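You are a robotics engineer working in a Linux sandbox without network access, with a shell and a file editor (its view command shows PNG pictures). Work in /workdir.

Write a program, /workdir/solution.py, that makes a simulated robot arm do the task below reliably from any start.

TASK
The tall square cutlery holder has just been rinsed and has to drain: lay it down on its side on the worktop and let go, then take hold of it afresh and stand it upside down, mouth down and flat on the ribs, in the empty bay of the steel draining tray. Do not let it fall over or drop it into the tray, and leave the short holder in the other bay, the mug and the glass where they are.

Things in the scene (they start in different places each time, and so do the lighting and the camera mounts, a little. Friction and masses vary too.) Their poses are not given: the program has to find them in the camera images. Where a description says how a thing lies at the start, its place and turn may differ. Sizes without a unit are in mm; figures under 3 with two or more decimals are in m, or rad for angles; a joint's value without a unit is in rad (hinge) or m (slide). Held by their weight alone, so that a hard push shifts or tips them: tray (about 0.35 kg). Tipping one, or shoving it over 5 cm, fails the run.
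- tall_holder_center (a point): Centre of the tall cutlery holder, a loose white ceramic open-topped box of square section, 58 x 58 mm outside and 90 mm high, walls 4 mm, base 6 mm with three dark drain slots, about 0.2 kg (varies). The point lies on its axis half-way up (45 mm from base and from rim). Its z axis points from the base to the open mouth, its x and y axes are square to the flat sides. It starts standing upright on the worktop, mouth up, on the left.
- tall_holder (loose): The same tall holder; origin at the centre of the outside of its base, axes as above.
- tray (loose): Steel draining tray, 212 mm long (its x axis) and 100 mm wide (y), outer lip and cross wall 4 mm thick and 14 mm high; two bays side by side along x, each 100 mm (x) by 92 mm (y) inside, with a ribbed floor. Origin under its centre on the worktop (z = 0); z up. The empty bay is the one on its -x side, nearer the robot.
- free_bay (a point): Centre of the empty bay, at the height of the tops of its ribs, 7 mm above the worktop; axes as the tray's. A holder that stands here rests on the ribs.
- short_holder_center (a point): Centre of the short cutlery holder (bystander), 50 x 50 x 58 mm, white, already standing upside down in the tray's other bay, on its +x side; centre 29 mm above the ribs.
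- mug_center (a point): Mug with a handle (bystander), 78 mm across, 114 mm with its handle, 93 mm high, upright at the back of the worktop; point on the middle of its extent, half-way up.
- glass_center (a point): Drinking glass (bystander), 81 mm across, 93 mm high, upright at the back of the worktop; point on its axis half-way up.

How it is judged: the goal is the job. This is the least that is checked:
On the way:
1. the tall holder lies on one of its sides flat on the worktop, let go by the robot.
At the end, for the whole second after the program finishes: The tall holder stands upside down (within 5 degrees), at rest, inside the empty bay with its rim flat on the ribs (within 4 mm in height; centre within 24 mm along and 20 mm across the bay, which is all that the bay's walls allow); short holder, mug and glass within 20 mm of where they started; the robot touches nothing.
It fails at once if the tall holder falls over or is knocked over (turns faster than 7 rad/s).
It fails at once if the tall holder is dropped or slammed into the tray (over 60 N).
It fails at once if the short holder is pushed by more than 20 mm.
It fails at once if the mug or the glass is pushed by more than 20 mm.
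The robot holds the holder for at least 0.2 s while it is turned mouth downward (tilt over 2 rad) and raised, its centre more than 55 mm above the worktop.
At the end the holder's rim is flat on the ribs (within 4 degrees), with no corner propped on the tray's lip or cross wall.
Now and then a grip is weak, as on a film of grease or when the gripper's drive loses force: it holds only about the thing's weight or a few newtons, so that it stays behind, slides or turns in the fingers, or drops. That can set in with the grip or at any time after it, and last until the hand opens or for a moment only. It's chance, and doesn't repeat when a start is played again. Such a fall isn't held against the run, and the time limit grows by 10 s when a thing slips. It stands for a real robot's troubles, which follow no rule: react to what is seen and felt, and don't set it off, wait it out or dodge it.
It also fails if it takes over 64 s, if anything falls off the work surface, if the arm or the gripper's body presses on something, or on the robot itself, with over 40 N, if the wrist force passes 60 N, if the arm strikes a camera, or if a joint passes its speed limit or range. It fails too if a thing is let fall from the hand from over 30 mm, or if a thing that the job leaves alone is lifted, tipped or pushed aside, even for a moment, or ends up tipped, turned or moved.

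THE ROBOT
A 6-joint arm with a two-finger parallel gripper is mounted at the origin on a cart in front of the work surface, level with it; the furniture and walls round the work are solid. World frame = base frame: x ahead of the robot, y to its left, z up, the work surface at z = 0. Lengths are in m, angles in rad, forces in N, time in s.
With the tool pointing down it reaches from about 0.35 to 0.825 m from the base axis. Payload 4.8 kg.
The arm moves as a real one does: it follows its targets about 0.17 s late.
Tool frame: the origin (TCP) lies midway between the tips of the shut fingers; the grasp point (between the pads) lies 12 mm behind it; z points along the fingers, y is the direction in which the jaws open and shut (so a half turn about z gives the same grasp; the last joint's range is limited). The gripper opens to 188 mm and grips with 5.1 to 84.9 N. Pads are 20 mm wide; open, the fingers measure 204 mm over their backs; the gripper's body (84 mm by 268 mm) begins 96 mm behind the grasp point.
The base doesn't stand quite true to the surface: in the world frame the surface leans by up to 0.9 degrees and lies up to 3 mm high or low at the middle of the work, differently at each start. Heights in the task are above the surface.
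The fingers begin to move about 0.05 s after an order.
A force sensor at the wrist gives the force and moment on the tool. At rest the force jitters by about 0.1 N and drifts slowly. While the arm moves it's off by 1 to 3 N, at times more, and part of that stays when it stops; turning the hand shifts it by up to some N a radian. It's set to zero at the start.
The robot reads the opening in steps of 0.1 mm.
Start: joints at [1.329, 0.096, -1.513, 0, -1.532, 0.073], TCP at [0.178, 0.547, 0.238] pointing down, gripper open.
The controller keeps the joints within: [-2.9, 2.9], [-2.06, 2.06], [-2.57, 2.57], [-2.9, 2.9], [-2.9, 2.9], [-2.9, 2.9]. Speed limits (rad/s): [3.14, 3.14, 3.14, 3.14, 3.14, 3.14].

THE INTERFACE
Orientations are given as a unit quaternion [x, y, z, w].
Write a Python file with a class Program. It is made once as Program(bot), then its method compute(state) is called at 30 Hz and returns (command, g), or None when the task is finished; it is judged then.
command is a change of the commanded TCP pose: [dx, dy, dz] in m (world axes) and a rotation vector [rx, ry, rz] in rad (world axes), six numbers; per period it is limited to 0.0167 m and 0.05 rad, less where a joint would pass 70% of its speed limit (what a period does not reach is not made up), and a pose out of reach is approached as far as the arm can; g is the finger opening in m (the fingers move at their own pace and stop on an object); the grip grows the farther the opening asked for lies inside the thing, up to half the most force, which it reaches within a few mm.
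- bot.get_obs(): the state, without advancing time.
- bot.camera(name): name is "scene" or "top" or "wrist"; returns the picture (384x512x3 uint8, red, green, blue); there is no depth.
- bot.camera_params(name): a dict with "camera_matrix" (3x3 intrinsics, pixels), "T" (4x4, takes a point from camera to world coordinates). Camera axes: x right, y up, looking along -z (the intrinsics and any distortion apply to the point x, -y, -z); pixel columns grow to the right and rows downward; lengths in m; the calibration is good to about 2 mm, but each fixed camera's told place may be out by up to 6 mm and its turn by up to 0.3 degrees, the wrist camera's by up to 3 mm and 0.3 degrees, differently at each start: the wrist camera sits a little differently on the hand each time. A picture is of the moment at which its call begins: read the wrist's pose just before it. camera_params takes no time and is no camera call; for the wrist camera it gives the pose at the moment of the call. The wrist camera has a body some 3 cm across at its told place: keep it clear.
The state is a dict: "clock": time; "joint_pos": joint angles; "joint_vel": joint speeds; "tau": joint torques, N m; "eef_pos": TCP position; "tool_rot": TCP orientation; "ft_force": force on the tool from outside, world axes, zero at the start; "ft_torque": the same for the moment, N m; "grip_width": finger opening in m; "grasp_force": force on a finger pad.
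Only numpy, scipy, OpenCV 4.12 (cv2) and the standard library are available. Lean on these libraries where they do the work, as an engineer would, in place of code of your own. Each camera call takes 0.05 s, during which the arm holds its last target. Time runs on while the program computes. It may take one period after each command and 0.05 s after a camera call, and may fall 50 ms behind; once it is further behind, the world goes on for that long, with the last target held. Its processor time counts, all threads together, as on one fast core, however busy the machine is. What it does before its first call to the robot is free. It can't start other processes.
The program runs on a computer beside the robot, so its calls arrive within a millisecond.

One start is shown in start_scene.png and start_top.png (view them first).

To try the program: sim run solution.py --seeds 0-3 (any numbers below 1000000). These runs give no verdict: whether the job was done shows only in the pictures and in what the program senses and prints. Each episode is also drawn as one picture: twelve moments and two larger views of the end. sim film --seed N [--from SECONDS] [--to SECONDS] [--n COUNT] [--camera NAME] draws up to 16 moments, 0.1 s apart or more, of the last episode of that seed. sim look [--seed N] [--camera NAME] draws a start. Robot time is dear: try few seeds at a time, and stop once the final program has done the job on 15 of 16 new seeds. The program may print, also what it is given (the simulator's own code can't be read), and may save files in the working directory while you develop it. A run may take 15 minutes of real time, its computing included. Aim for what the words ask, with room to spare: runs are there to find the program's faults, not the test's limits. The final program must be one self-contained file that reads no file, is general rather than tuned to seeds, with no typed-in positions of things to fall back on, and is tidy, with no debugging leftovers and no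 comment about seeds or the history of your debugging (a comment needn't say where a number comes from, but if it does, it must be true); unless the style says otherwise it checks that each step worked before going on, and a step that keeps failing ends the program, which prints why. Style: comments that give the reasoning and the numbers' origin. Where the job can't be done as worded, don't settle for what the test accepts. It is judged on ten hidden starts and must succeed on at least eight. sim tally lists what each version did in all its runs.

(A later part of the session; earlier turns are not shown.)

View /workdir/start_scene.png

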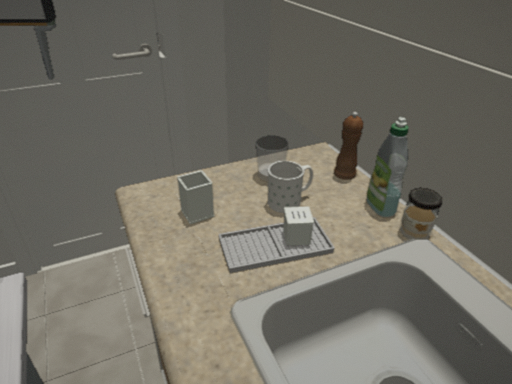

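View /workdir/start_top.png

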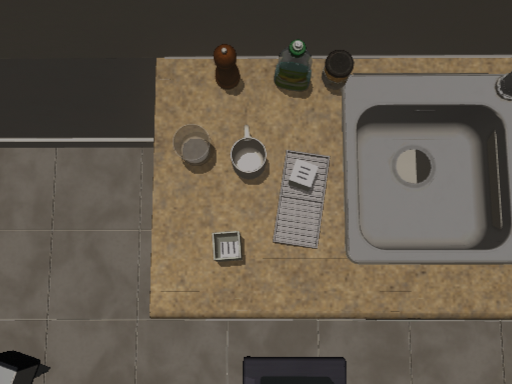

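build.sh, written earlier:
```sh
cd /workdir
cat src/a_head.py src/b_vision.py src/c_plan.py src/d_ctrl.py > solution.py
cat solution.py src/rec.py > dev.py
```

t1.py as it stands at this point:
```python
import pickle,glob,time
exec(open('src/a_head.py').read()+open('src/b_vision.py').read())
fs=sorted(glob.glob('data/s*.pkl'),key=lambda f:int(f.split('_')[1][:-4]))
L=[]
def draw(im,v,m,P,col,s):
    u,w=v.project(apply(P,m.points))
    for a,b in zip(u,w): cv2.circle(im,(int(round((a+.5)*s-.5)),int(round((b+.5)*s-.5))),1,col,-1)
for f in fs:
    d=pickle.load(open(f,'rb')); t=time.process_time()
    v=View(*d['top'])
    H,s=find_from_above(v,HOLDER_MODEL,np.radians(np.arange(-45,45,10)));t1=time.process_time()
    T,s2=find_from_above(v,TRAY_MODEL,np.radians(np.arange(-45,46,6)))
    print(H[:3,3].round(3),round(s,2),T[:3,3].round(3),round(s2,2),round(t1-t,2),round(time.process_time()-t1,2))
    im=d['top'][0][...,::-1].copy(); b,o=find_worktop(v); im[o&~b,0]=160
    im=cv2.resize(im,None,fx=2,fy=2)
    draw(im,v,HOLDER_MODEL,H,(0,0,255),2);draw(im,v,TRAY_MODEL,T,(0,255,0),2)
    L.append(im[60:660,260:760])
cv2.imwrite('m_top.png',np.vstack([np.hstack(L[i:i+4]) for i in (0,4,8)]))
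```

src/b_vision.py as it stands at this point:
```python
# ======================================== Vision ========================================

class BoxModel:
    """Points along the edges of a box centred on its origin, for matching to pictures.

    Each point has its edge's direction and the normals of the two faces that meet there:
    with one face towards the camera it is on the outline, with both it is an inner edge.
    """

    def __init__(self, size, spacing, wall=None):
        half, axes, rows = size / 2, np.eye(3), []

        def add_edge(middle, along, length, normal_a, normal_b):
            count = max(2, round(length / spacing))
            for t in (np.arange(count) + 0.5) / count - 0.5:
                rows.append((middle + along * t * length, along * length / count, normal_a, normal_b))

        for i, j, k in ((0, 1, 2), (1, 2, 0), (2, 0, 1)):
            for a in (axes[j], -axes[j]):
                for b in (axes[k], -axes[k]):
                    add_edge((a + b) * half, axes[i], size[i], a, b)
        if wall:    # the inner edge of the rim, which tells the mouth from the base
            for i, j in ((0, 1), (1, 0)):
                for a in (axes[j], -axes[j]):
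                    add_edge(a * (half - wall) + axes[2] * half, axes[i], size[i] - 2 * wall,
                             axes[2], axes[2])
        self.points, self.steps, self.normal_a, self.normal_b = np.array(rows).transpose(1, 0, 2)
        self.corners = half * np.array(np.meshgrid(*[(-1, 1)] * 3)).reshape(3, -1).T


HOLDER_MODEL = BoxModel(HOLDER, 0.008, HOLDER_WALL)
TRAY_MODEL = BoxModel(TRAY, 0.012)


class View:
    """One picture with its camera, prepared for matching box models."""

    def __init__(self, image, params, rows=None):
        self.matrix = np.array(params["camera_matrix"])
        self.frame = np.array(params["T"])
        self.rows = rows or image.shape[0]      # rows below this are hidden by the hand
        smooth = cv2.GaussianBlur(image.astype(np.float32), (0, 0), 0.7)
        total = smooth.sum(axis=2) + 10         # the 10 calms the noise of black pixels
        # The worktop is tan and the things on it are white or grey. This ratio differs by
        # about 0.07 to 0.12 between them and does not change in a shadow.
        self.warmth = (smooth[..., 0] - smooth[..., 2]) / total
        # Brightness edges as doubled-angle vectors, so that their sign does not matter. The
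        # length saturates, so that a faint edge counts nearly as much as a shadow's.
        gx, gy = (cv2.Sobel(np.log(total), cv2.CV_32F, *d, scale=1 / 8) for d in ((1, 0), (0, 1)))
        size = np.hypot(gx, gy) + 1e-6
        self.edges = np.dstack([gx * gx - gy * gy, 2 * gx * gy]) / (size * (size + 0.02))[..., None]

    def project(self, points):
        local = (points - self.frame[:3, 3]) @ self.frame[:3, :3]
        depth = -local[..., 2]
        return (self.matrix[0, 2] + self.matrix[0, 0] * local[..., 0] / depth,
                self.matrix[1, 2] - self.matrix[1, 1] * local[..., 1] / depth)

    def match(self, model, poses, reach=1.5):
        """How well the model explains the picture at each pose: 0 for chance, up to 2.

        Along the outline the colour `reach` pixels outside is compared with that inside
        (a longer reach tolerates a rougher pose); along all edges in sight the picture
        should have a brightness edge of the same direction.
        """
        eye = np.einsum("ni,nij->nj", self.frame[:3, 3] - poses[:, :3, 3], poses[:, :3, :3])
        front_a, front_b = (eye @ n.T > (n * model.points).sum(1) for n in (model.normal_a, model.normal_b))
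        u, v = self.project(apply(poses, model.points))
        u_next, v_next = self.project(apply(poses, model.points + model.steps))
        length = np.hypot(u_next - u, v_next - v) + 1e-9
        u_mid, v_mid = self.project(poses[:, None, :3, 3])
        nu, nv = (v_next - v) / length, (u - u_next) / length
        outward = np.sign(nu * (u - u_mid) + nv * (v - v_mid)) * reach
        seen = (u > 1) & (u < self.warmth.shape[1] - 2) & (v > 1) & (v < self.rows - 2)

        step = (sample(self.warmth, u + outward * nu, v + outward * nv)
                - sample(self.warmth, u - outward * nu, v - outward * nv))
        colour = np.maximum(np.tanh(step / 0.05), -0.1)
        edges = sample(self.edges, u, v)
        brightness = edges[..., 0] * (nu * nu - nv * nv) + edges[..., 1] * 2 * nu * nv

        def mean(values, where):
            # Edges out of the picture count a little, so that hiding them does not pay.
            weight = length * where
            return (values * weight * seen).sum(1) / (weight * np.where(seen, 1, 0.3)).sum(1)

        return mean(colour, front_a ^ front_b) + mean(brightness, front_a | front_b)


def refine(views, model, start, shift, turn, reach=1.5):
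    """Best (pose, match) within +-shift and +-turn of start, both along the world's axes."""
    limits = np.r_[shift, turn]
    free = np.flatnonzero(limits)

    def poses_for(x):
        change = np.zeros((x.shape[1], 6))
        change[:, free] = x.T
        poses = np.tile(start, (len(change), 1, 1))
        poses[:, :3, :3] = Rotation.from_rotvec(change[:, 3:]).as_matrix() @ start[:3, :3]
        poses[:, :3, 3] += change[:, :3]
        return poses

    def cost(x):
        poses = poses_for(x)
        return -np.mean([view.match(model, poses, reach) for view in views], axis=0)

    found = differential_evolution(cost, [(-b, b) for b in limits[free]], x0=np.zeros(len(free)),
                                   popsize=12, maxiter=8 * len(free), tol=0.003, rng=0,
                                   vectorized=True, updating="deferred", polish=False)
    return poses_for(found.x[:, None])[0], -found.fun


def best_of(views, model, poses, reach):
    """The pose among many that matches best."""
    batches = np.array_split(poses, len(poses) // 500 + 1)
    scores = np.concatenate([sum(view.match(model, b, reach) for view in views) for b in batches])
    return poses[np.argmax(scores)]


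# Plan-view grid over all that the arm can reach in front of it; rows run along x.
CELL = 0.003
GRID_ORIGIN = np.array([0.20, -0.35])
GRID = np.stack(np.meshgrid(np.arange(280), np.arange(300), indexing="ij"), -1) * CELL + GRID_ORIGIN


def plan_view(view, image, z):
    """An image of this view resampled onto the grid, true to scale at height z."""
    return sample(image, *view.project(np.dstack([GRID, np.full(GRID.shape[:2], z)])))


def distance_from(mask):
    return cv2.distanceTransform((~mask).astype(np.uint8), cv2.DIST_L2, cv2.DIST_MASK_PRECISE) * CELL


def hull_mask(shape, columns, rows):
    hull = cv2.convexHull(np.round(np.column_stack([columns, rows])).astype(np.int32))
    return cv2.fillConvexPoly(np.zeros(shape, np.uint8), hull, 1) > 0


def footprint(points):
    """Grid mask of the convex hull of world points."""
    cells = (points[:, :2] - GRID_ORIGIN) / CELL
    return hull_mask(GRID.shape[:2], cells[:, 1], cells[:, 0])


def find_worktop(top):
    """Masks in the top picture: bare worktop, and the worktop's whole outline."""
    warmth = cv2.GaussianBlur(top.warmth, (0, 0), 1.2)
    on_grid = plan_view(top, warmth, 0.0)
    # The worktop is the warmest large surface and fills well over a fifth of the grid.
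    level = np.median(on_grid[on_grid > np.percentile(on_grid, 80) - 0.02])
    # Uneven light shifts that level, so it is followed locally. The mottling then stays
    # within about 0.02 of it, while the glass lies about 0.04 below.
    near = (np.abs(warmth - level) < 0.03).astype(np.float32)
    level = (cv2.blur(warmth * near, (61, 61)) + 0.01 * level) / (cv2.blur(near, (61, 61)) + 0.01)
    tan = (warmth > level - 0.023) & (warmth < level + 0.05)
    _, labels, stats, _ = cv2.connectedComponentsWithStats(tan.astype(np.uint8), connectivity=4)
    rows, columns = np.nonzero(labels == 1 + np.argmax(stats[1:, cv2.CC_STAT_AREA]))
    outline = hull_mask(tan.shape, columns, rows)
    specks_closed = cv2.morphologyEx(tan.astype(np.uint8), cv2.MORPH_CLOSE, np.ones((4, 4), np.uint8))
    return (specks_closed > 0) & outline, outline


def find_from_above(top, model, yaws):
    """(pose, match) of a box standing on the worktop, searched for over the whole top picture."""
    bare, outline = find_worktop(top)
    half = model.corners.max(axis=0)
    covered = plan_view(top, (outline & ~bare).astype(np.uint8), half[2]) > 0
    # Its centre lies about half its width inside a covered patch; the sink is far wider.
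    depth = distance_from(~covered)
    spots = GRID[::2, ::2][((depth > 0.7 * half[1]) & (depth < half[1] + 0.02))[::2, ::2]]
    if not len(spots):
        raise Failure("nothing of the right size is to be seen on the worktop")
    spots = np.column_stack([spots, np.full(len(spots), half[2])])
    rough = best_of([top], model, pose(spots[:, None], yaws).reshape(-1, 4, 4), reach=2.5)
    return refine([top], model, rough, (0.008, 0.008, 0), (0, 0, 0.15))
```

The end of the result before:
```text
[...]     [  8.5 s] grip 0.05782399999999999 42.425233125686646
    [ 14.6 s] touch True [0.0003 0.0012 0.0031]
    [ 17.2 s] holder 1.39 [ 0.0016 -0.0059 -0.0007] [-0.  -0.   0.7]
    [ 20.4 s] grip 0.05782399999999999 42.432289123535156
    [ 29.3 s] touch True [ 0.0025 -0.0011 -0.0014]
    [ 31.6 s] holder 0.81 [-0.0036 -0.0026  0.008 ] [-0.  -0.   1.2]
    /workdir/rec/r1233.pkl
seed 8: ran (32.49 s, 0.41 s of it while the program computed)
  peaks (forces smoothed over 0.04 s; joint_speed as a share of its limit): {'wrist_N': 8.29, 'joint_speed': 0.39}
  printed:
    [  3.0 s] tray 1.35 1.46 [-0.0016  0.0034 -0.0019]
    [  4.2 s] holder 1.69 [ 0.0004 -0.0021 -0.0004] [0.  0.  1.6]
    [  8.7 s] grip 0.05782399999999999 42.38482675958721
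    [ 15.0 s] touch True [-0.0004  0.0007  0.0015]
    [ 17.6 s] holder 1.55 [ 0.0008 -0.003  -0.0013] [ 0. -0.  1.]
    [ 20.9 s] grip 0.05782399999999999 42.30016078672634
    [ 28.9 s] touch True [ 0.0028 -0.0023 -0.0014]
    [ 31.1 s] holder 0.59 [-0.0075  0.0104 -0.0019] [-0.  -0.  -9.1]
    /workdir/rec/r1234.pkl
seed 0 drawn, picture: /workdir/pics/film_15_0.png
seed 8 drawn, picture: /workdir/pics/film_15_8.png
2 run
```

```bash
cd /workdir; cat > show.py <<'E'
import pickle,sys
exec(''.join(open('src/'+f).read() for f in ('a_head.py','b_vision.py','c_plan.py')))
def draw(p,P,im=None,col=(0,0,255),s=1):
    v=View(p['im'],p['params'],292)
    if im is None: im=cv2.resize(p['im'][...,::-1],None,fx=s,fy=s)
    m=HOLDER_MODEL; eye=(v.frame[:3,3]-P[:3,3])@P[:3,:3]
    vis=(m.normal_a@eye>(m.normal_a*m.points).sum(1))|(m.normal_b@eye>(m.normal_b*m.points).sum(1))
    u,w=v.project(apply(P,m.points[vis]))
    for a,b in zip(u,w): cv2.circle(im,(int(round((a+.5)*s-.5)),int(round((b+.5)*s-.5))),1,col,-1)
    return im
def mosaic(L,n,name='m_w.png'):
    while len(L)%n: L.append(L[0]*0)
    cv2.imwrite(name,np.vstack([np.hstack(L[i:i+n]) for i in range(0,len(L),n)]))
if __name__=='__main__':
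    L=[]
    for f in sys.argv[1:]:
        log,pics=pickle.load(open(f,'rb'))
        for p in pics:
            if 'pose' in p:
                im=draw(p,p['pose'])[40:300,130:450].copy()
                sc=View(p['im'],p['params'],292).match(HOLDER_MODEL,p['pose'][None])[0]
                cv2.putText(im,'%.1f %s %.2f'%(p['obs']['clock'],p['kind'],sc),(5,15),0,.5,(0,255,255),1); L.append(im)
    mosaic(L,6)
E
python3 show.py rec/r1233.pkl rec/r1234.pkl; python3 - <<'E'
import pickle,numpy as np
np.set_printoptions(precision=2,suppress=True,linewidth=200)
log,_=pickle.load(open('/workdir/rec/r1234.pkl','rb'))
for st,t,g in log:
    if 13.3<st['clock']<15.5 or 7.5<st['clock']<9.3: print('%.2f tz %.1f z %.1f'%(st['clock'],t[2,3]*1e3,(st['eef_pos'][2]-.012*t[2,2])*1e3),st['ft_force'],round(st['grasp_force'],1),round(g,4),round(st['grip_width'],4),np.abs(st['joint_vel']).max().round(3))
E
```

View /workdir/m_w.png

View /workdir/pics/film_15_8.png

```text
7.53 tz 38.6 z 66.4 [1.14 0.28 1.3 ] 0.0 0.09 0.09 0.315
7.56 tz 38.0 z 60.1 [ 0.04  0.87 -0.08] 0.0 0.09 0.09 0.289
7.59 tz 38.0 z 54.7 [0.7  0.42 0.28] 0.0 0.09 0.09 0.254
7.62 tz 38.0 z 50.1 [ 0.78  0.55 -1.56] 0.0 0.09 0.09 0.213
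7.66 tz 38.0 z 46.4 [-0.18  1.42 -1.32] 0.0 0.09 0.09 0.164
7.69 tz 38.0 z 43.7 [ 0.03  0.02 -0.78] 0.0 0.09 0.09 0.118
7.72 tz 38.0 z 41.9 [-0.15  0.86 -0.65] 0.0 0.09 0.09 0.081
7.76 tz 38.0 z 40.7 [0.44 1.22 0.07] 0.0 0.09 0.09 0.056
7.79 tz 38.0 z 39.8 [0.58 0.87 0.29] 0.0 0.09 0.09 0.038
7.83 tz 38.0 z 39.3 [0.38 0.8  0.63] 0.0 0.09 0.09 0.025
7.86 tz 38.0 z 38.9 [0.21 0.6  0.35] 0.0 0.09 0.09 0.017
7.89 tz 38.0 z 38.6 [0.39 0.39 0.28] 0.0 0.0877 0.09 0.014
7.97 tz 38.0 z 38.2 [0.37 0.39 0.6 ] 0.0 0.0853 0.09 0.006
8.01 tz 38.0 z 38.2 [0.4  0.45 0.61] 0.0 0.083 0.0893 0.005
8.04 tz 38.0 z 38.1 [0.41 0.36 0.46] 0.0 0.0807 0.0879 0.004
8.07 tz 38.0 z 38.0 [0.47 0.38 0.41] 0.0 0.0783 0.0859 0.003
8.11 tz 38.0 z 38.0 [0.27 0.42 0.62] 0.0 0.076 0.0838 0.002
8.14 tz 38.0 z 38.0 [0.25 0.36 0.51] 0.0 0.0737 0.0815 0.003
8.18 tz 38.0 z 37.9 [0.26 0.23 0.53] 0.0 0.0713 0.0792 0.002
8.21 tz 38.0 z 37.9 [0.22 0.09 0.58] 0.0 0.069 0.077 0.001
8.24 tz 38.0 z 37.9 [0.42 0.28 0.58] 0.0 0.0667 0.0747 0.002
8.28 tz 38.0 z 37.9 [0.34 0.34 0.49] 0.0 0.0643 0.0724 0.002
8.31 tz 38.0 z 37.9 [0.35 0.27 0.49] 0.0 0.062 0.07 0.002
8.34 tz 38.0 z 37.9 [0.43 0.19 0.5 ] 0.0 0.0597 0.0677 0.002
8.38 tz 38.0 z 37.8 [0.37 0.24 0.52] 0.0 0.0573 0.0653 0.001
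8.41 tz 38.0 z 37.8 [0.41 0.21 0.44] 0.0 0.055 0.063 0.003
8.44 tz 38.0 z 37.8 [1.07 0.68 0.55] 0.1 0.0527 0.0606 0.017
8.47 tz 38.0 z 37.8 [1.29 0.69 0.51] 0.2 0.0503 0.0583 0.019
8.51 tz 38.0 z 37.8 [0.13 0.58 1.33] 42.4 0.05 0.0578 0.028
8.54 tz 38.0 z 37.9 [0.03 0.61 1.28] 42.4 0.05 0.0578 0.003
8.57 tz 38.0 z 37.8 [0.12 0.23 1.21] 42.4 0.05 0.0578 0.003
8.61 tz 38.0 z 37.8 [0.09 0.39 1.24] 42.4 0.05 0.0578 0.003
8.64 tz 38.0 z 37.8 [-0.03  0.71  1.61] 42.4 0.05 0.0578 0.003
8.68 tz 38.0 z 37.8 [0.36 0.98 1.63] 42.4 0.05 0.0578 0.004
8.71 tz 38.0 z 37.8 [0.41 1.02 1.8 ] 42.4 0.05 0.0578 0.003
8.74 tz 38.6 z 37.8 [0.45 0.97 1.87] 42.4 0.05 0.0578 0.002
8.82 tz 40.5 z 37.8 [0.48 1.03 2.03] 42.4 0.05 0.0578 0.006
8.86 tz 43.4 z 37.8 [0.46 1.05 2.12] 42.4 0.05 0.0578 0.003
8.89 tz 47.2 z 37.8 [0.49 1.   2.  ] 42.4 0.05 0.0578 0.001
8.93 tz 51.7 z 37.8 [0.5  1.06 1.89] 42.4 0.05 0.0578 0.002
8.96 tz 56.5 z 37.8 [0.64 0.88 1.99] 42.4 0.05 0.0578 0.004
8.99 tz 61.3 z 37.9 [ 1.55  0.68 -2.2 ] 42.4 0.05 0.0578 0.059
9.03 tz 65.8 z 39.2 [ 0.75 -0.07 -3.92] 42.4 0.05 0.0578 0.12
9.06 tz 69.6 z 42.4 [ 0.54  0.42 -2.43] 42.4 0.05 0.0578 0.174
9.09 tz 72.5 z 46.4 [ 0.36  0.62 -0.49] 42.4 0.05 0.0578 0.207
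9.12 tz 74.4 z 50.5 [ 1.1  -0.94 -0.95] 42.4 0.05 0.0578 0.213
9.16 tz 75.0 z 54.8 [ 0.09 -0.44 -1.14] 42.4 0.05 0.0578 0.218
9.19 tz 75.0 z 59.0 [-0.11  0.85 -1.31] 42.4 0.05 0.0578 0.207
9.22 tz 75.0 z 62.7 [-0.19  0.45 -1.11] 42.4 0.05 0.0578 0.175
9.26 tz 75.0 z 65.9 [-0.34  1.31 -0.76] 42.4 0.05 0.0578 0.141
9.29 tz 75.0 z 68.4 [ 0.53  0.57 -0.09] 42.4 0.05 0.0578 0.105
13.31 tz 40.0 z 52.0 [ 0.66  1.32 -1.93] 42.4 0.05 0.0578 0.167
13.34 tz 40.0 z 48.6 [ 0.55  0.63 -3.08] 42.4 0.05 0.0578 0.142
13.38 tz 40.0 z 45.8 [-0.41  0.17 -2.83] 42.4 0.05 0.0578 0.113
13.41 tz 40.0 z 43.7 [-0.06 -0.2  -2.79] 42.4 0.05 0.0578 0.081
13.44 tz 40.0 z 42.3 [ 0.09  0.11 -2.29] 42.4 0.05 0.0578 0.059
13.47 tz 40.0 z 41.4 [ 0.32 -0.05 -2.16] 42.4 0.05 0.0578 0.042
13.51 tz 40.0 z 40.9 [ 0.78 -0.26 -2.19] 42.4 0.05 0.0578 0.03
13.54 tz 40.0 z 40.5 [ 0.68 -0.3  -2.02] 42.4 0.05 0.0578 0.02
13.57 tz 40.0 z 40.3 [ 0.36  0.1  -1.72] 42.4 0.05 0.0578 0.016
13.61 tz 40.0 z 40.2 [ 0.54  0.16 -1.85] 42.4 0.05 0.0578 0.009
13.69 tz 40.0 z 40.0 [ 0.36  0.36 -1.89] 42.4 0.05 0.0578 0.003
13.72 tz 40.0 z 40.0 [ 0.2   0.31 -1.92] 42.4 0.05 0.0578 0.003
13.76 tz 40.0 z 39.9 [ 0.31  0.29 -1.78] 42.4 0.05 0.0578 0.003
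13.79 tz 39.6 z 39.9 [ 0.2   0.36 -1.79] 42.4 0.05 0.0578 0.002
13.82 tz 39.2 z 39.9 [ 0.31  0.43 -1.79] 42.4 0.05 0.0578 0.002
13.86 tz 38.8 z 39.8 [ 0.29  0.3  -1.73] 42.4 0.05 0.0578 0.003
13.89 tz 38.4 z 39.8 [ 0.35  0.36 -1.68] 42.4 0.05 0.0578 0.007
13.93 tz 38.0 z 39.6 [ 0.34  0.5  -1.66] 42.4 0.05 0.0578 0.009
13.96 tz 37.6 z 39.4 [ 0.24  0.36 -1.72] 42.4 0.05 0.0578 0.011
13.99 tz 37.2 z 39.1 [ 0.53  0.49 -1.92] 42.4 0.05 0.0578 0.016
14.03 tz 36.8 z 38.8 [ 0.47  0.67 -1.56] 42.4 0.05 0.0578 0.017
14.06 tz 36.4 z 38.4 [ 0.27  0.62 -2.01] 42.4 0.05 0.0578 0.017
14.09 tz 36.0 z 38.0 [ 0.05  0.74 -2.18] 42.4 0.05 0.0578 0.019
14.12 tz 35.6 z 37.6 [ 0.21  0.46 -1.79] 42.4 0.05 0.0578 0.021
14.16 tz 35.2 z 37.2 [ 0.07  0.08 -2.13] 42.4 0.05 0.0578 0.02
14.19 tz 34.8 z 36.8 [ 0.44  0.23 -1.81] 42.4 0.05 0.0578 0.019
14.22 tz 34.4 z 36.4 [ 0.58  0.19 -1.96] 42.4 0.05 0.0578 0.02
14.26 tz 34.0 z 36.0 [ 0.5   0.26 -1.99] 42.4 0.05 0.0578 0.018
14.29 tz 33.6 z 35.6 [ 0.48  0.27 -1.99] 42.4 0.05 0.0578 0.02
14.32 tz 33.2 z 35.2 [ 0.68  0.37 -1.75] 42.4 0.05 0.0578 0.021
14.36 tz 32.8 z 34.8 [ 0.53  0.63 -1.8 ] 42.4 0.05 0.0578 0.02
14.39 tz 32.4 z 34.4 [ 0.84  0.14 -1.96] 42.4 0.05 0.0578 0.019
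14.43 tz 32.0 z 34.0 [ 0.8  -0.14 -2.01] 42.4 0.05 0.0578 0.018
14.46 tz 31.6 z 33.6 [ 0.7   0.33 -2.01] 42.4 0.05 0.0578 0.019
14.49 tz 31.2 z 33.3 [ 0.64  0.2  -1.98] 42.4 0.05 0.0578 0.019
14.53 tz 30.8 z 32.9 [ 0.77  0.43 -2.  ] 42.4 0.05 0.0578 0.019
14.56 tz 30.4 z 32.4 [ 0.39  0.57 -1.92] 42.4 0.05 0.0578 0.021
14.59 tz 30.0 z 32.1 [ 0.69  0.46 -1.83] 42.4 0.05 0.0578 0.019
14.62 tz 29.6 z 31.7 [ 0.72  0.26 -2.21] 42.4 0.05 0.0578 0.019
14.66 tz 29.2 z 31.2 [ 0.45  0.26 -2.02] 42.4 0.05 0.0578 0.021
14.69 tz 28.8 z 30.9 [ 0.59  0.02 -1.9 ] 42.4 0.05 0.0578 0.019
14.72 tz 28.4 z 30.6 [-0.03  0.02  0.06] 42.4 0.05 0.0578 0.029
14.76 tz 28.0 z 30.6 [ 0.32 -0.51  1.59] 42.4 0.05 0.0578 0.023
14.79 tz 30.0 z 30.6 [-0.01 -0.64  3.85] 42.4 0.05 0.0578 0.021
14.82 tz 30.0 z 30.6 [-0.44 -1.57  6.48] 42.4 0.05 0.0578 0.014
14.86 tz 30.0 z 30.6 [-0.41 -2.01  7.9 ] 42.4 0.05 0.0578 0.016
14.89 tz 30.0 z 30.5 [-0.07 -1.69  7.19] 42.4 0.05 0.0578 0.003
14.93 tz 30.0 z 30.5 [-0.09 -1.73  7.44] 42.4 0.05 0.0578 0.003
14.96 tz 30.0 z 30.5 [-0.07 -1.81  7.34] 42.4 0.05 0.0578 0.003
14.99 tz 30.0 z 30.6 [-0.14 -1.51  7.49] 42.4 0.05 0.0578 0.001
15.03 tz 30.0 z 30.5 [-0.07 -1.71  7.36] 42.4 0.0523 0.0578 0.001
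15.06 tz 30.0 z 30.6 [-0.14 -1.63  7.51] 42.4 0.0547 0.0578 0.002
15.09 tz 30.0 z 30.6 [ 0.01 -1.7   7.33] 42.4 0.057 0.0578 0.001
15.12 tz 30.0 z 30.5 [-0.15 -1.7   7.38] 42.4 0.0593 0.0578 0.002
15.16 tz 30.0 z 30.5 [-0.05 -1.7   7.42] 39.9 0.0617 0.0578 0.002
15.19 tz 30.0 z 30.5 [-0.4   0.81  3.08] 0.6 0.064 0.0582 0.058
15.22 tz 30.0 z 29.7 [ 0.43  0.94 -1.8 ] 0.0 0.0663 0.0595 0.027
15.26 tz 30.0 z 29.5 [-0.36 -0.38 -1.18] 0.0 0.0687 0.0613 0.015
15.29 tz 30.0 z 29.8 [ 1.79  0.62 -0.16] 0.0 0.071 0.0632 0.013
15.32 tz 30.0 z 29.8 [ 0.52  0.09 -0.31] 0.0 0.0733 0.0654 0.017
15.36 tz 30.0 z 29.5 [-0.06  0.44 -1.24] 0.0 0.0757 0.0677 0.011
15.39 tz 30.0 z 29.7 [-0.21  0.28 -0.53] 0.0 0.076 0.07 0.009
15.43 tz 30.0 z 29.8 [1.13 0.39 0.15] 0.0 0.076 0.0724 0.004
15.46 tz 30.0 z 29.6 [-0.06 -0.03 -0.59] 0.0 0.076 0.0742 0.01
15.49 tz 30.0 z 29.6 [ 0.36  0.26 -0.83] 0.0 0.076 0.0751 0.009
```

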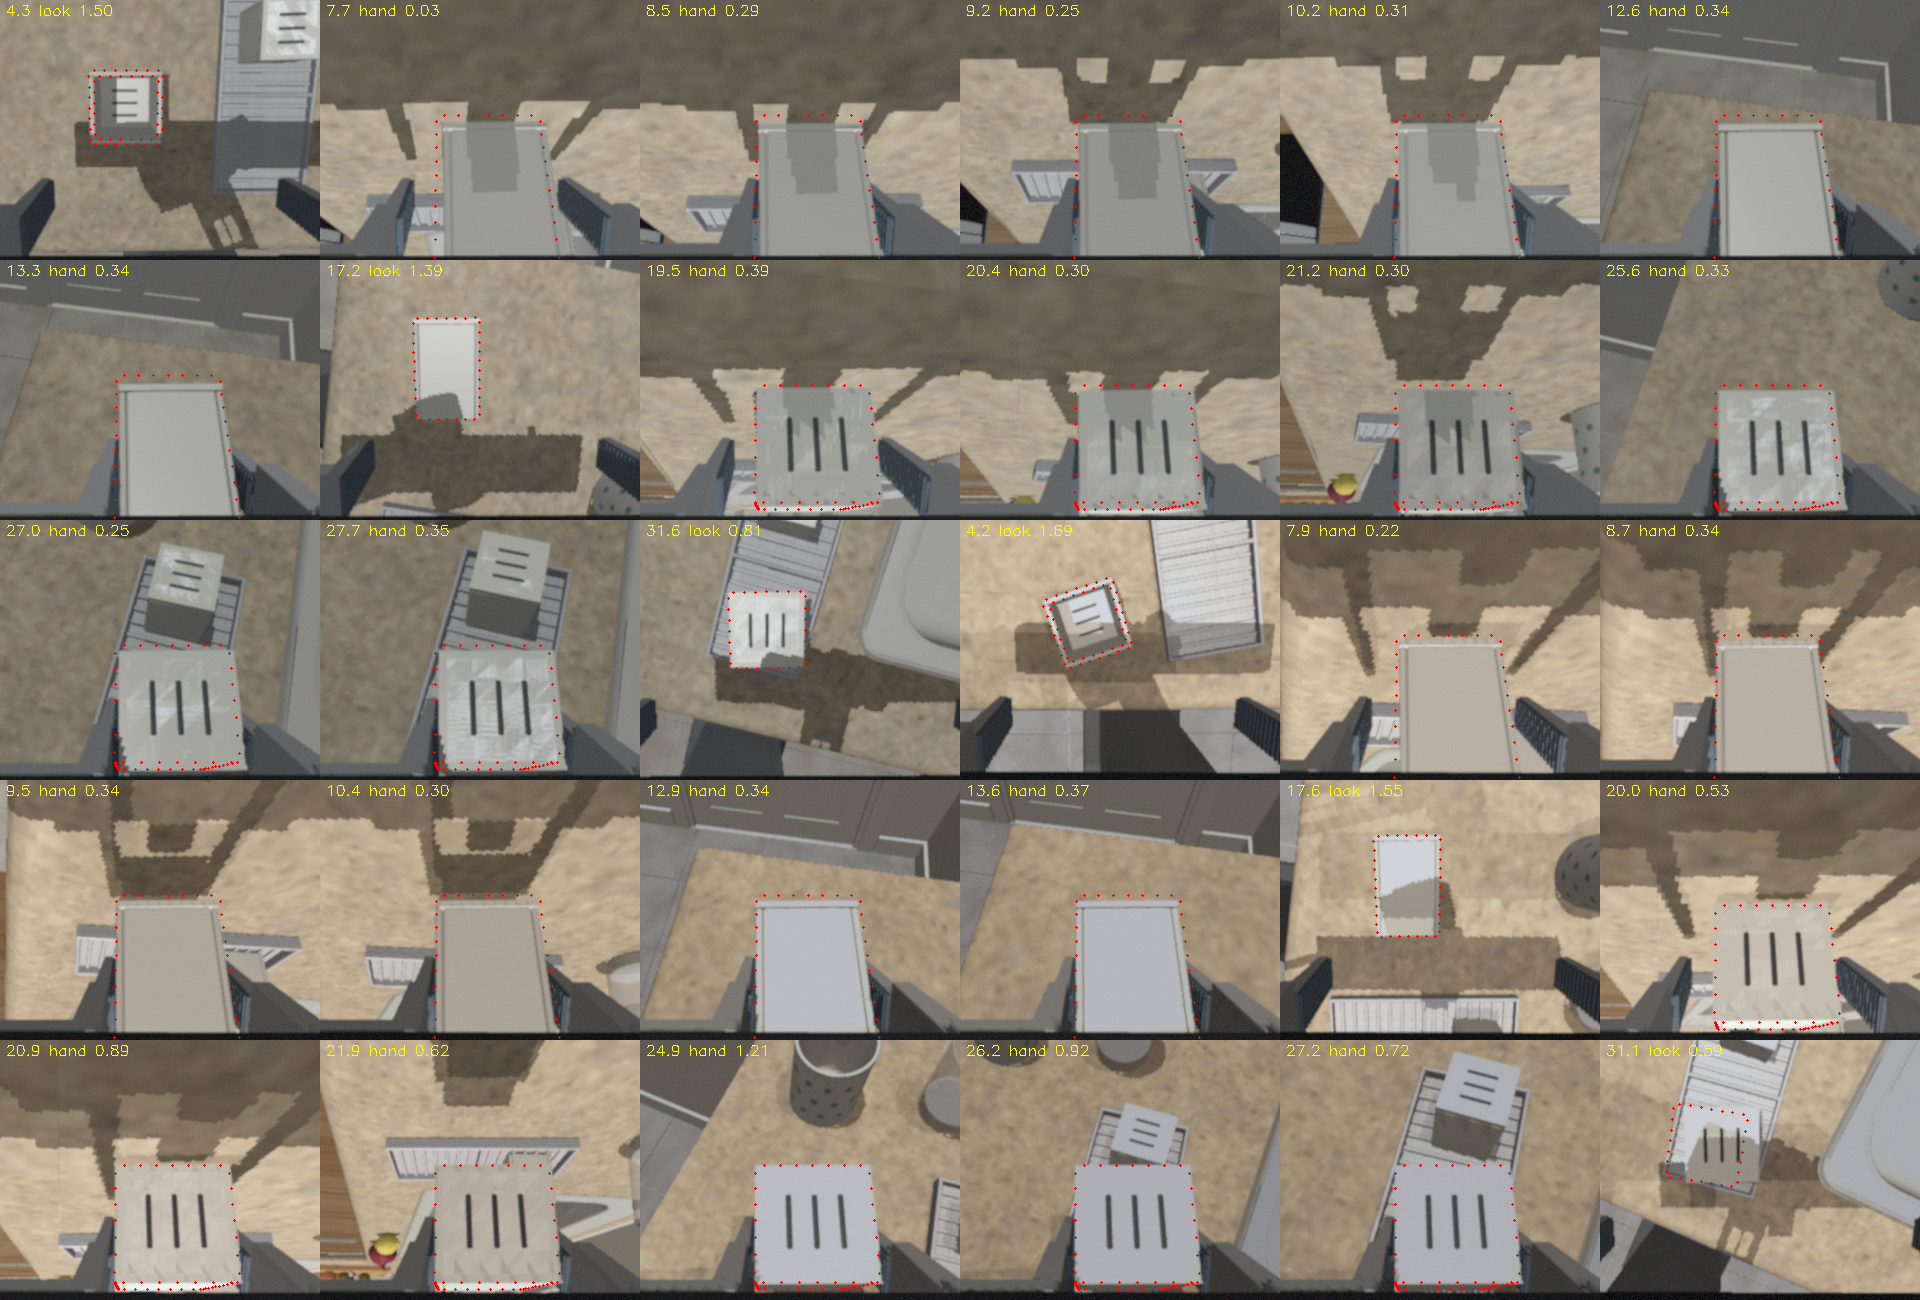

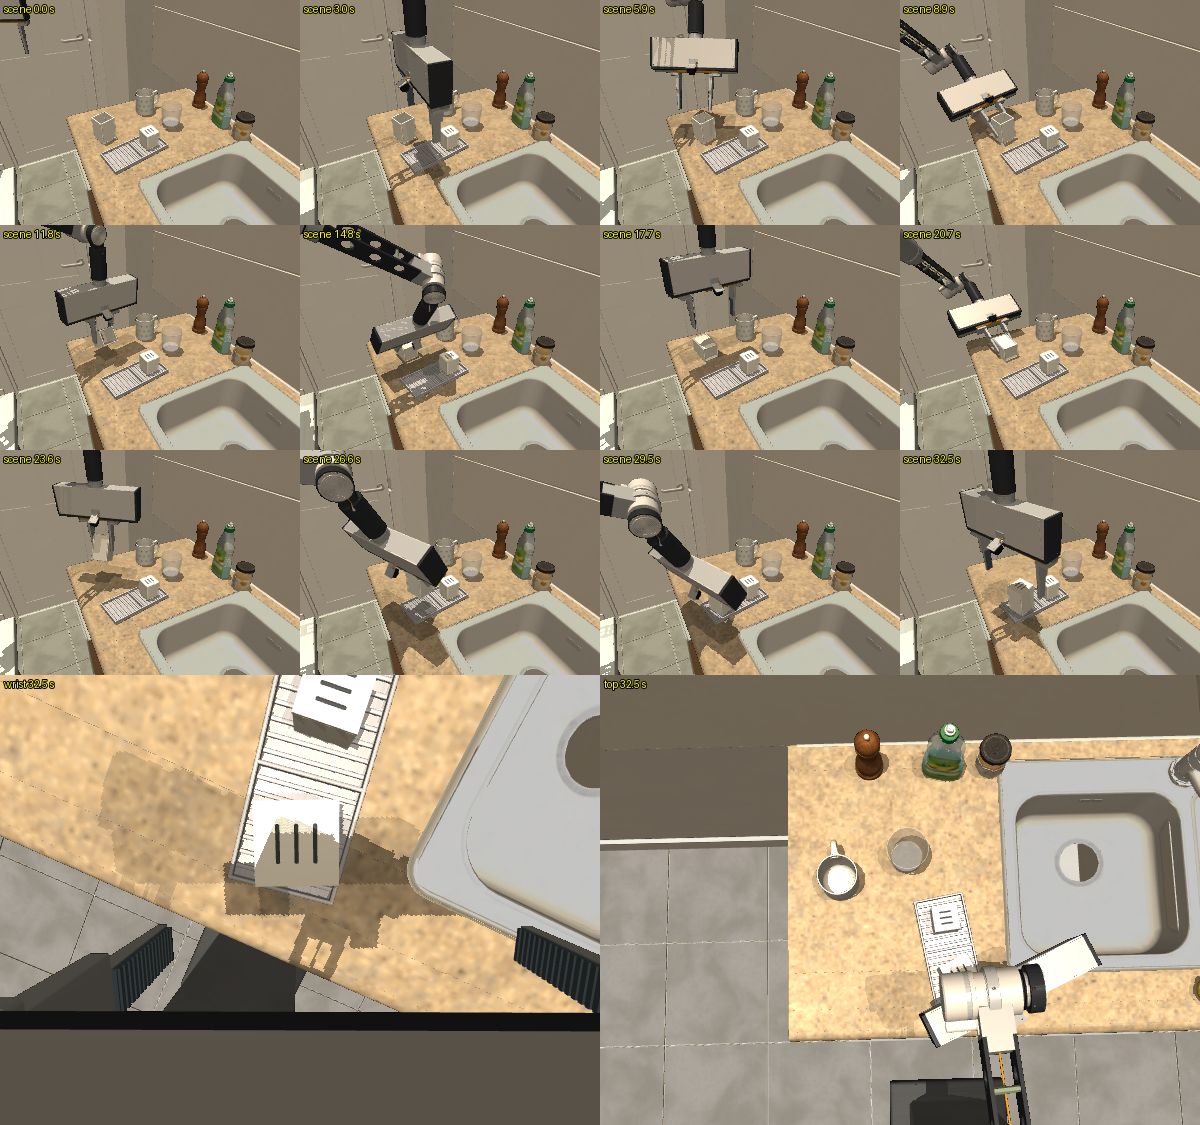

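```bash
cd /workdir; python3 - <<'E'
s=open('src/b_vision.py').read()
s=s.replace("def __init__(self, size, spacing, wall=None):\n        half","def __init__(self, size, spacing, wall=None, slots=None):\n        self.slots = slots\n        half")
s=s.replace('''HOLDER_MODEL = BoxModel(HOLDER, 0.008, HOLDER_WALL)
''','''def slot_points():
    """Points on the holder's base as (2 directions, 5 lines, 5 points, 3).

    Lines 0, 2 and 4 are the drain slots, 26 mm long and 13 mm apart as measured in wrist
    pictures; lines 1 and 3 are the white between them. They may run along x or along y.
    """
    across, along = np.meshgrid(np.linspace(-0.013, 0.013, 5), np.linspace(-0.011, 0.011, 5), indexing="ij")
    base = np.full_like(across, -HOLDER[2] / 2)
    return np.array([np.dstack([across, along, base]), np.dstack([along, across, base])])


HOLDER_MODEL = BoxModel(HOLDER, 0.008, HOLDER_WALL, slot_points())
''')
s=s.replace('''(size + 0.02))[..., None]
''','''(size + 0.02))[..., None]
        # Thin dark lines: the slots are less than half as bright as the base around them.
        self.dark = np.tanh(cv2.morphologyEx(np.log(total), cv2.MORPH_BLACKHAT, np.ones((11, 11), np.uint8)) / 0.6)
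        self.dark_widened = cv2.dilate(self.dark, np.ones((5, 5), np.uint8))
''')
s=s.replace('''        return mean(colour, front_a ^ front_b) + mean(brightness, front_a | front_b)
''','''        score = mean(colour, front_a ^ front_b) + mean(brightness, front_a | front_b)
        if model.slots is not None:
            # A base in sight must show its slots: they add to the score, their lack takes from it.
            u, v = self.project(apply(poses, model.slots.reshape(-1, 3)))
            in_sight = (v < self.rows - 2).mean(axis=1)
            lines = sample(self.dark_widened if reach > 2 else self.dark, u, v) * (v < self.rows - 2)
            lines = lines.reshape(-1, 2, 5, 5).mean(axis=3)
            contrast = (lines[..., ::2].mean(axis=2) - lines[..., 1::2].mean(axis=2)).max(axis=1)
            facing = (model.slots[0, 0, 0, 2] - eye[:, 2]) / np.linalg.norm(eye, axis=1)
            score += np.clip(facing / 0.4, 0, 1) * (contrast - 0.3 * in_sight)
        return score
''')
s=s.replace("0 for chance, up to 2.","0 for chance, 1.5 for a clear view.")
old=s[s.index("def best_of"):s.index("# Plan-view grid")]
s=s.replace(old,'''def best_of(view, model, poses, reach, count=1):
    """The `count` poses among many that match best, none within 15 mm of a better one."""
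    batches = np.array_split(poses, len(poses) // 500 + 1)
    scores = np.concatenate([view.match(model, batch, reach) for batch in batches])
    best = []
    for _ in range(count):
        best.append(poses[np.argmax(scores)])
        scores[np.linalg.norm(poses[:, :3, 3] - best[-1][:3, 3], axis=1) < 0.015] = -np.inf
    return best


''')
s=s.replace("def refine(views,","def refine(view,").replace('''        poses = poses_for(x)
        return -np.mean([view.match(model, poses, reach) for view in views], axis=0)
''','''        return -view.match(model, poses_for(x), reach)
''').replace("rough = best_of([top], model, pose(spots[:, None], yaws).reshape(-1, 4, 4), reach=2.5)","rough, = best_of(top, model, pose(spots[:, None], yaws).reshape(-1, 4, 4), reach=2.5)").replace("refine([top]","refine(top")
s=s.replace("both along the world's axes.","along the axes of the view's world.")
s+='''def fit_resting(view, model, guess, doubt, tilt=0.0):
    """(pose, match) of a thing at rest within about `doubt` of the guess, in a wrist picture.

    Its height is left free by 8 mm: 3 for the camera's mount, the rest for the surface's
    height and lean. It is taken to lie level unless a `tilt` is allowed for.
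    """
    rough, _ = refine(view, model, guess, (doubt, doubt, 0), (tilt, tilt, 0.15), reach=4)
    return refine(view, model, rough, (0.004, 0.004, 0.008), (tilt / 2, tilt / 2, 0.05))


def fit_held(view, guess):
    """(pose, match) of the holder anywhere between the pads; view and poses in the hand frame.

    The pads keep two of its sides square to them, so it can only slide along the hand's
    x and z and turn about its y.
    """
    steps = np.arange(-0.052, 0.053, 0.004)
    x, z, pitch = (a.ravel() for a in np.meshgrid(steps, steps, np.radians(np.arange(-60, 61, 7.5))))
    poses = pose(pitch=pitch) @ pose(-guess[:3, 3]) @ guess
    poses[:, :3, 3] = guess[:3, 3] + np.column_stack([x, np.zeros_like(x), z])
    # The pads reach some 12 mm round the hand's origin and must still be on the holder.
    origin = np.einsum("ni,nij->nj", -poses[:, :3, 3], poses[:, :3, :3])
    poses = poses[(np.abs(origin) < HOLDER / 2 + 0.012).all(axis=1)]
    fits = [refine(view, HOLDER_MODEL, rough, (0.005, 0, 0.008), (0, 0.15, 0))
            for rough in best_of(view, HOLDER_MODEL, poses, reach=4, count=3)]
    return max(fits, key=lambda fit: fit[1])


'''
open('src/b_vision.py','w').write(s)
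E
cat > probe3_tail.py <<'E'

# in-hand ground truth: move the nearly shut hand round the resting holder and record
class Program(Program):
    def wiggle(self, pick, held):
        arm=self.arm; H=pick@held
        arm.opening=APPROACH_OPENING
        yield from arm.move(at_height(pick,HOVER)); yield from arm.go(pick)
        yield from arm.fingers(.05,.07); self.view('wrist'); self.mark('ref',H)
        yield from arm.fingers(.061,.07)
        for d,a in (((0,0,.008),0),((0,0,.02),0),((0,0,.036),0),((.012,0,.015),0),((0,0,.004),-.12),((0,0,.01),-.35),((0,0,.02),-.7)):
            s=np.sign(pick[2,0]); h=pick@pose(pitch=-a*s); 
            h[:3,3]+= np.array([0,0,d[2]])+d[0]*np.cross(pick[:3,1],[0,0,1])
            yield from arm.go(h); self.view('wrist'); self.mark('moved',H)
        yield from arm.go(pick)
    def run(self):
        arm = self.arm
        top = self.view("top")
        holder, a = find_from_above(top, HOLDER_MODEL, np.radians(np.arange(-45, 45, 10)))
        tray, b = find_from_above(top, TRAY_MODEL, np.radians(np.arange(-45, 46, 6)))
        self.layout = Layout(top, tray, holder); yaw=0
        for into in (False,True):
            v = yield from self.look_down_at(holder[:3, 3], yaw)
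            h,_=fit_resting(v,HOLDER_MODEL,holder,.018); h[2,3]=holder[2,3]; holder=h
            pick, held, goal, route = self.layout.plan(holder, into, arm.state["joint_pos"])
            yield from self.wiggle(pick,held)
            if into: break
            yield from arm.fingers(.05,.07)
            for hand in route: yield from arm.move(hand)
            place = goal @ np.linalg.inv(held)
            yield from arm.go(at_height(place, place[2, 3] + 0.011))
            yield from arm.lower_to_touch(0.024)
            holder = arm.hand() @ held
            yield from arm.fingers(RELEASE_OPENING, 0.07)
            yield from arm.move(at_height(arm.target, HOVER))
            yaw = np.arctan2(-place[0, 1], place[1, 1]) + np.pi
E
sh build.sh; cat dev.py probe3_tail.py > probe3.py; sim run probe3.py --seeds 3,7,11
```

```text
seed 3: stopped at 33.23 s: the arm or the gripper's body pressed on something with over 40 N (gripper body/arm wrist3 on short_holder_c0) (33.23 s, 0.79 s of it while the program computed)
  peaks (forces smoothed over 0.04 s; joint_speed as a share of its limit): {'wrist_N': 40.71, 'joint_speed': 0.52}
seed 7: stopped at 31.32 s: the arm or the gripper's body pressed on something with over 40 N (arm wrist2 on tray_c1) (31.32 s, 0.79 s of it while the program computed)
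  peaks (forces smoothed over 0.04 s; joint_speed as a share of its limit): {'wrist_N': 25.86, 'joint_speed': 0.48}
seed 11: stopped at 64.00 s: out of time (64.0 s, 0.75 s of it while the program computed)
  peaks (forces smoothed over 0.04 s; joint_speed as a share of its limit): {'wrist_N': 5.93, 'joint_speed': 0.48}
seed 3 drawn, picture: /workdir/pics/film_18_3.png
seed 7 drawn, picture: /workdir/pics/film_18_7.png
seed 11 drawn, picture: /workdir/pics/film_18_11.png
3 run
```

View /workdir/pics/film_18_11.png

```bash
cd /workdir; ls -la rec
```

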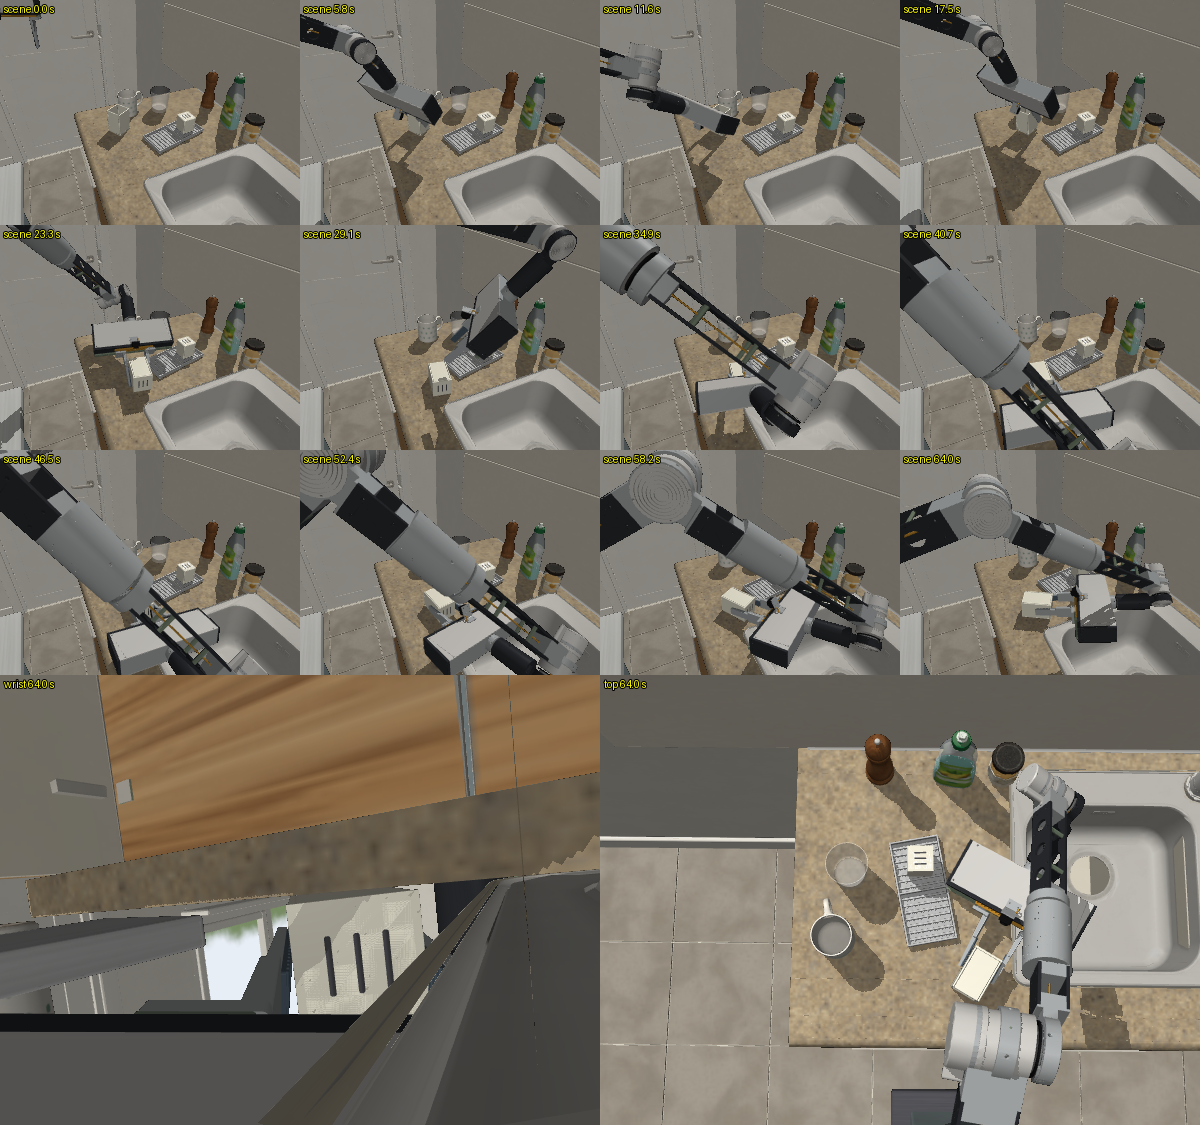

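```text
total 20828
drwxr-xr-x 2 agent agent     4096 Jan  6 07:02 .
drwxr-xr-x 7 agent agent     4096 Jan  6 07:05 ..
-rw-r--r-- 1 agent agent 10661667 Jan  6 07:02 r1233.pkl
-rw-r--r-- 1 agent agent 10654227 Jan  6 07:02 r1234.pkl
```

```bash
cd /workdir; sed -i 's/pose(pitch=-a\*s)/pose(pitch=a*s)/; s/            yield from arm.go(h); self/            if not np.isfinite(self.layout.rate(h[None])[0][0]): continue\n            yield from arm.go(h); self/' probe3_tail.py; cat dev.py probe3_tail.py > probe3.py; sim run probe3.py --seeds 3,7
```

```text
seed 3: ran (35.42 s, 0.5 s of it while the program computed)
  peaks (forces smoothed over 0.04 s; joint_speed as a share of its limit): {'wrist_N': 5.86, 'joint_speed': 0.52}
  printed:
    /workdir/rec/r1425.pkl
seed 7: ran (33.78 s, 0.5 s of it while the program computed)
  peaks (forces smoothed over 0.04 s; joint_speed as a share of its limit): {'wrist_N': 5.92, 'joint_speed': 0.45}
  printed:
    /workdir/rec/r1426.pkl
seed 3 drawn, picture: /workdir/pics/film_20_3.png
seed 7 drawn, picture: /workdir/pics/film_20_7.png
2 run
```

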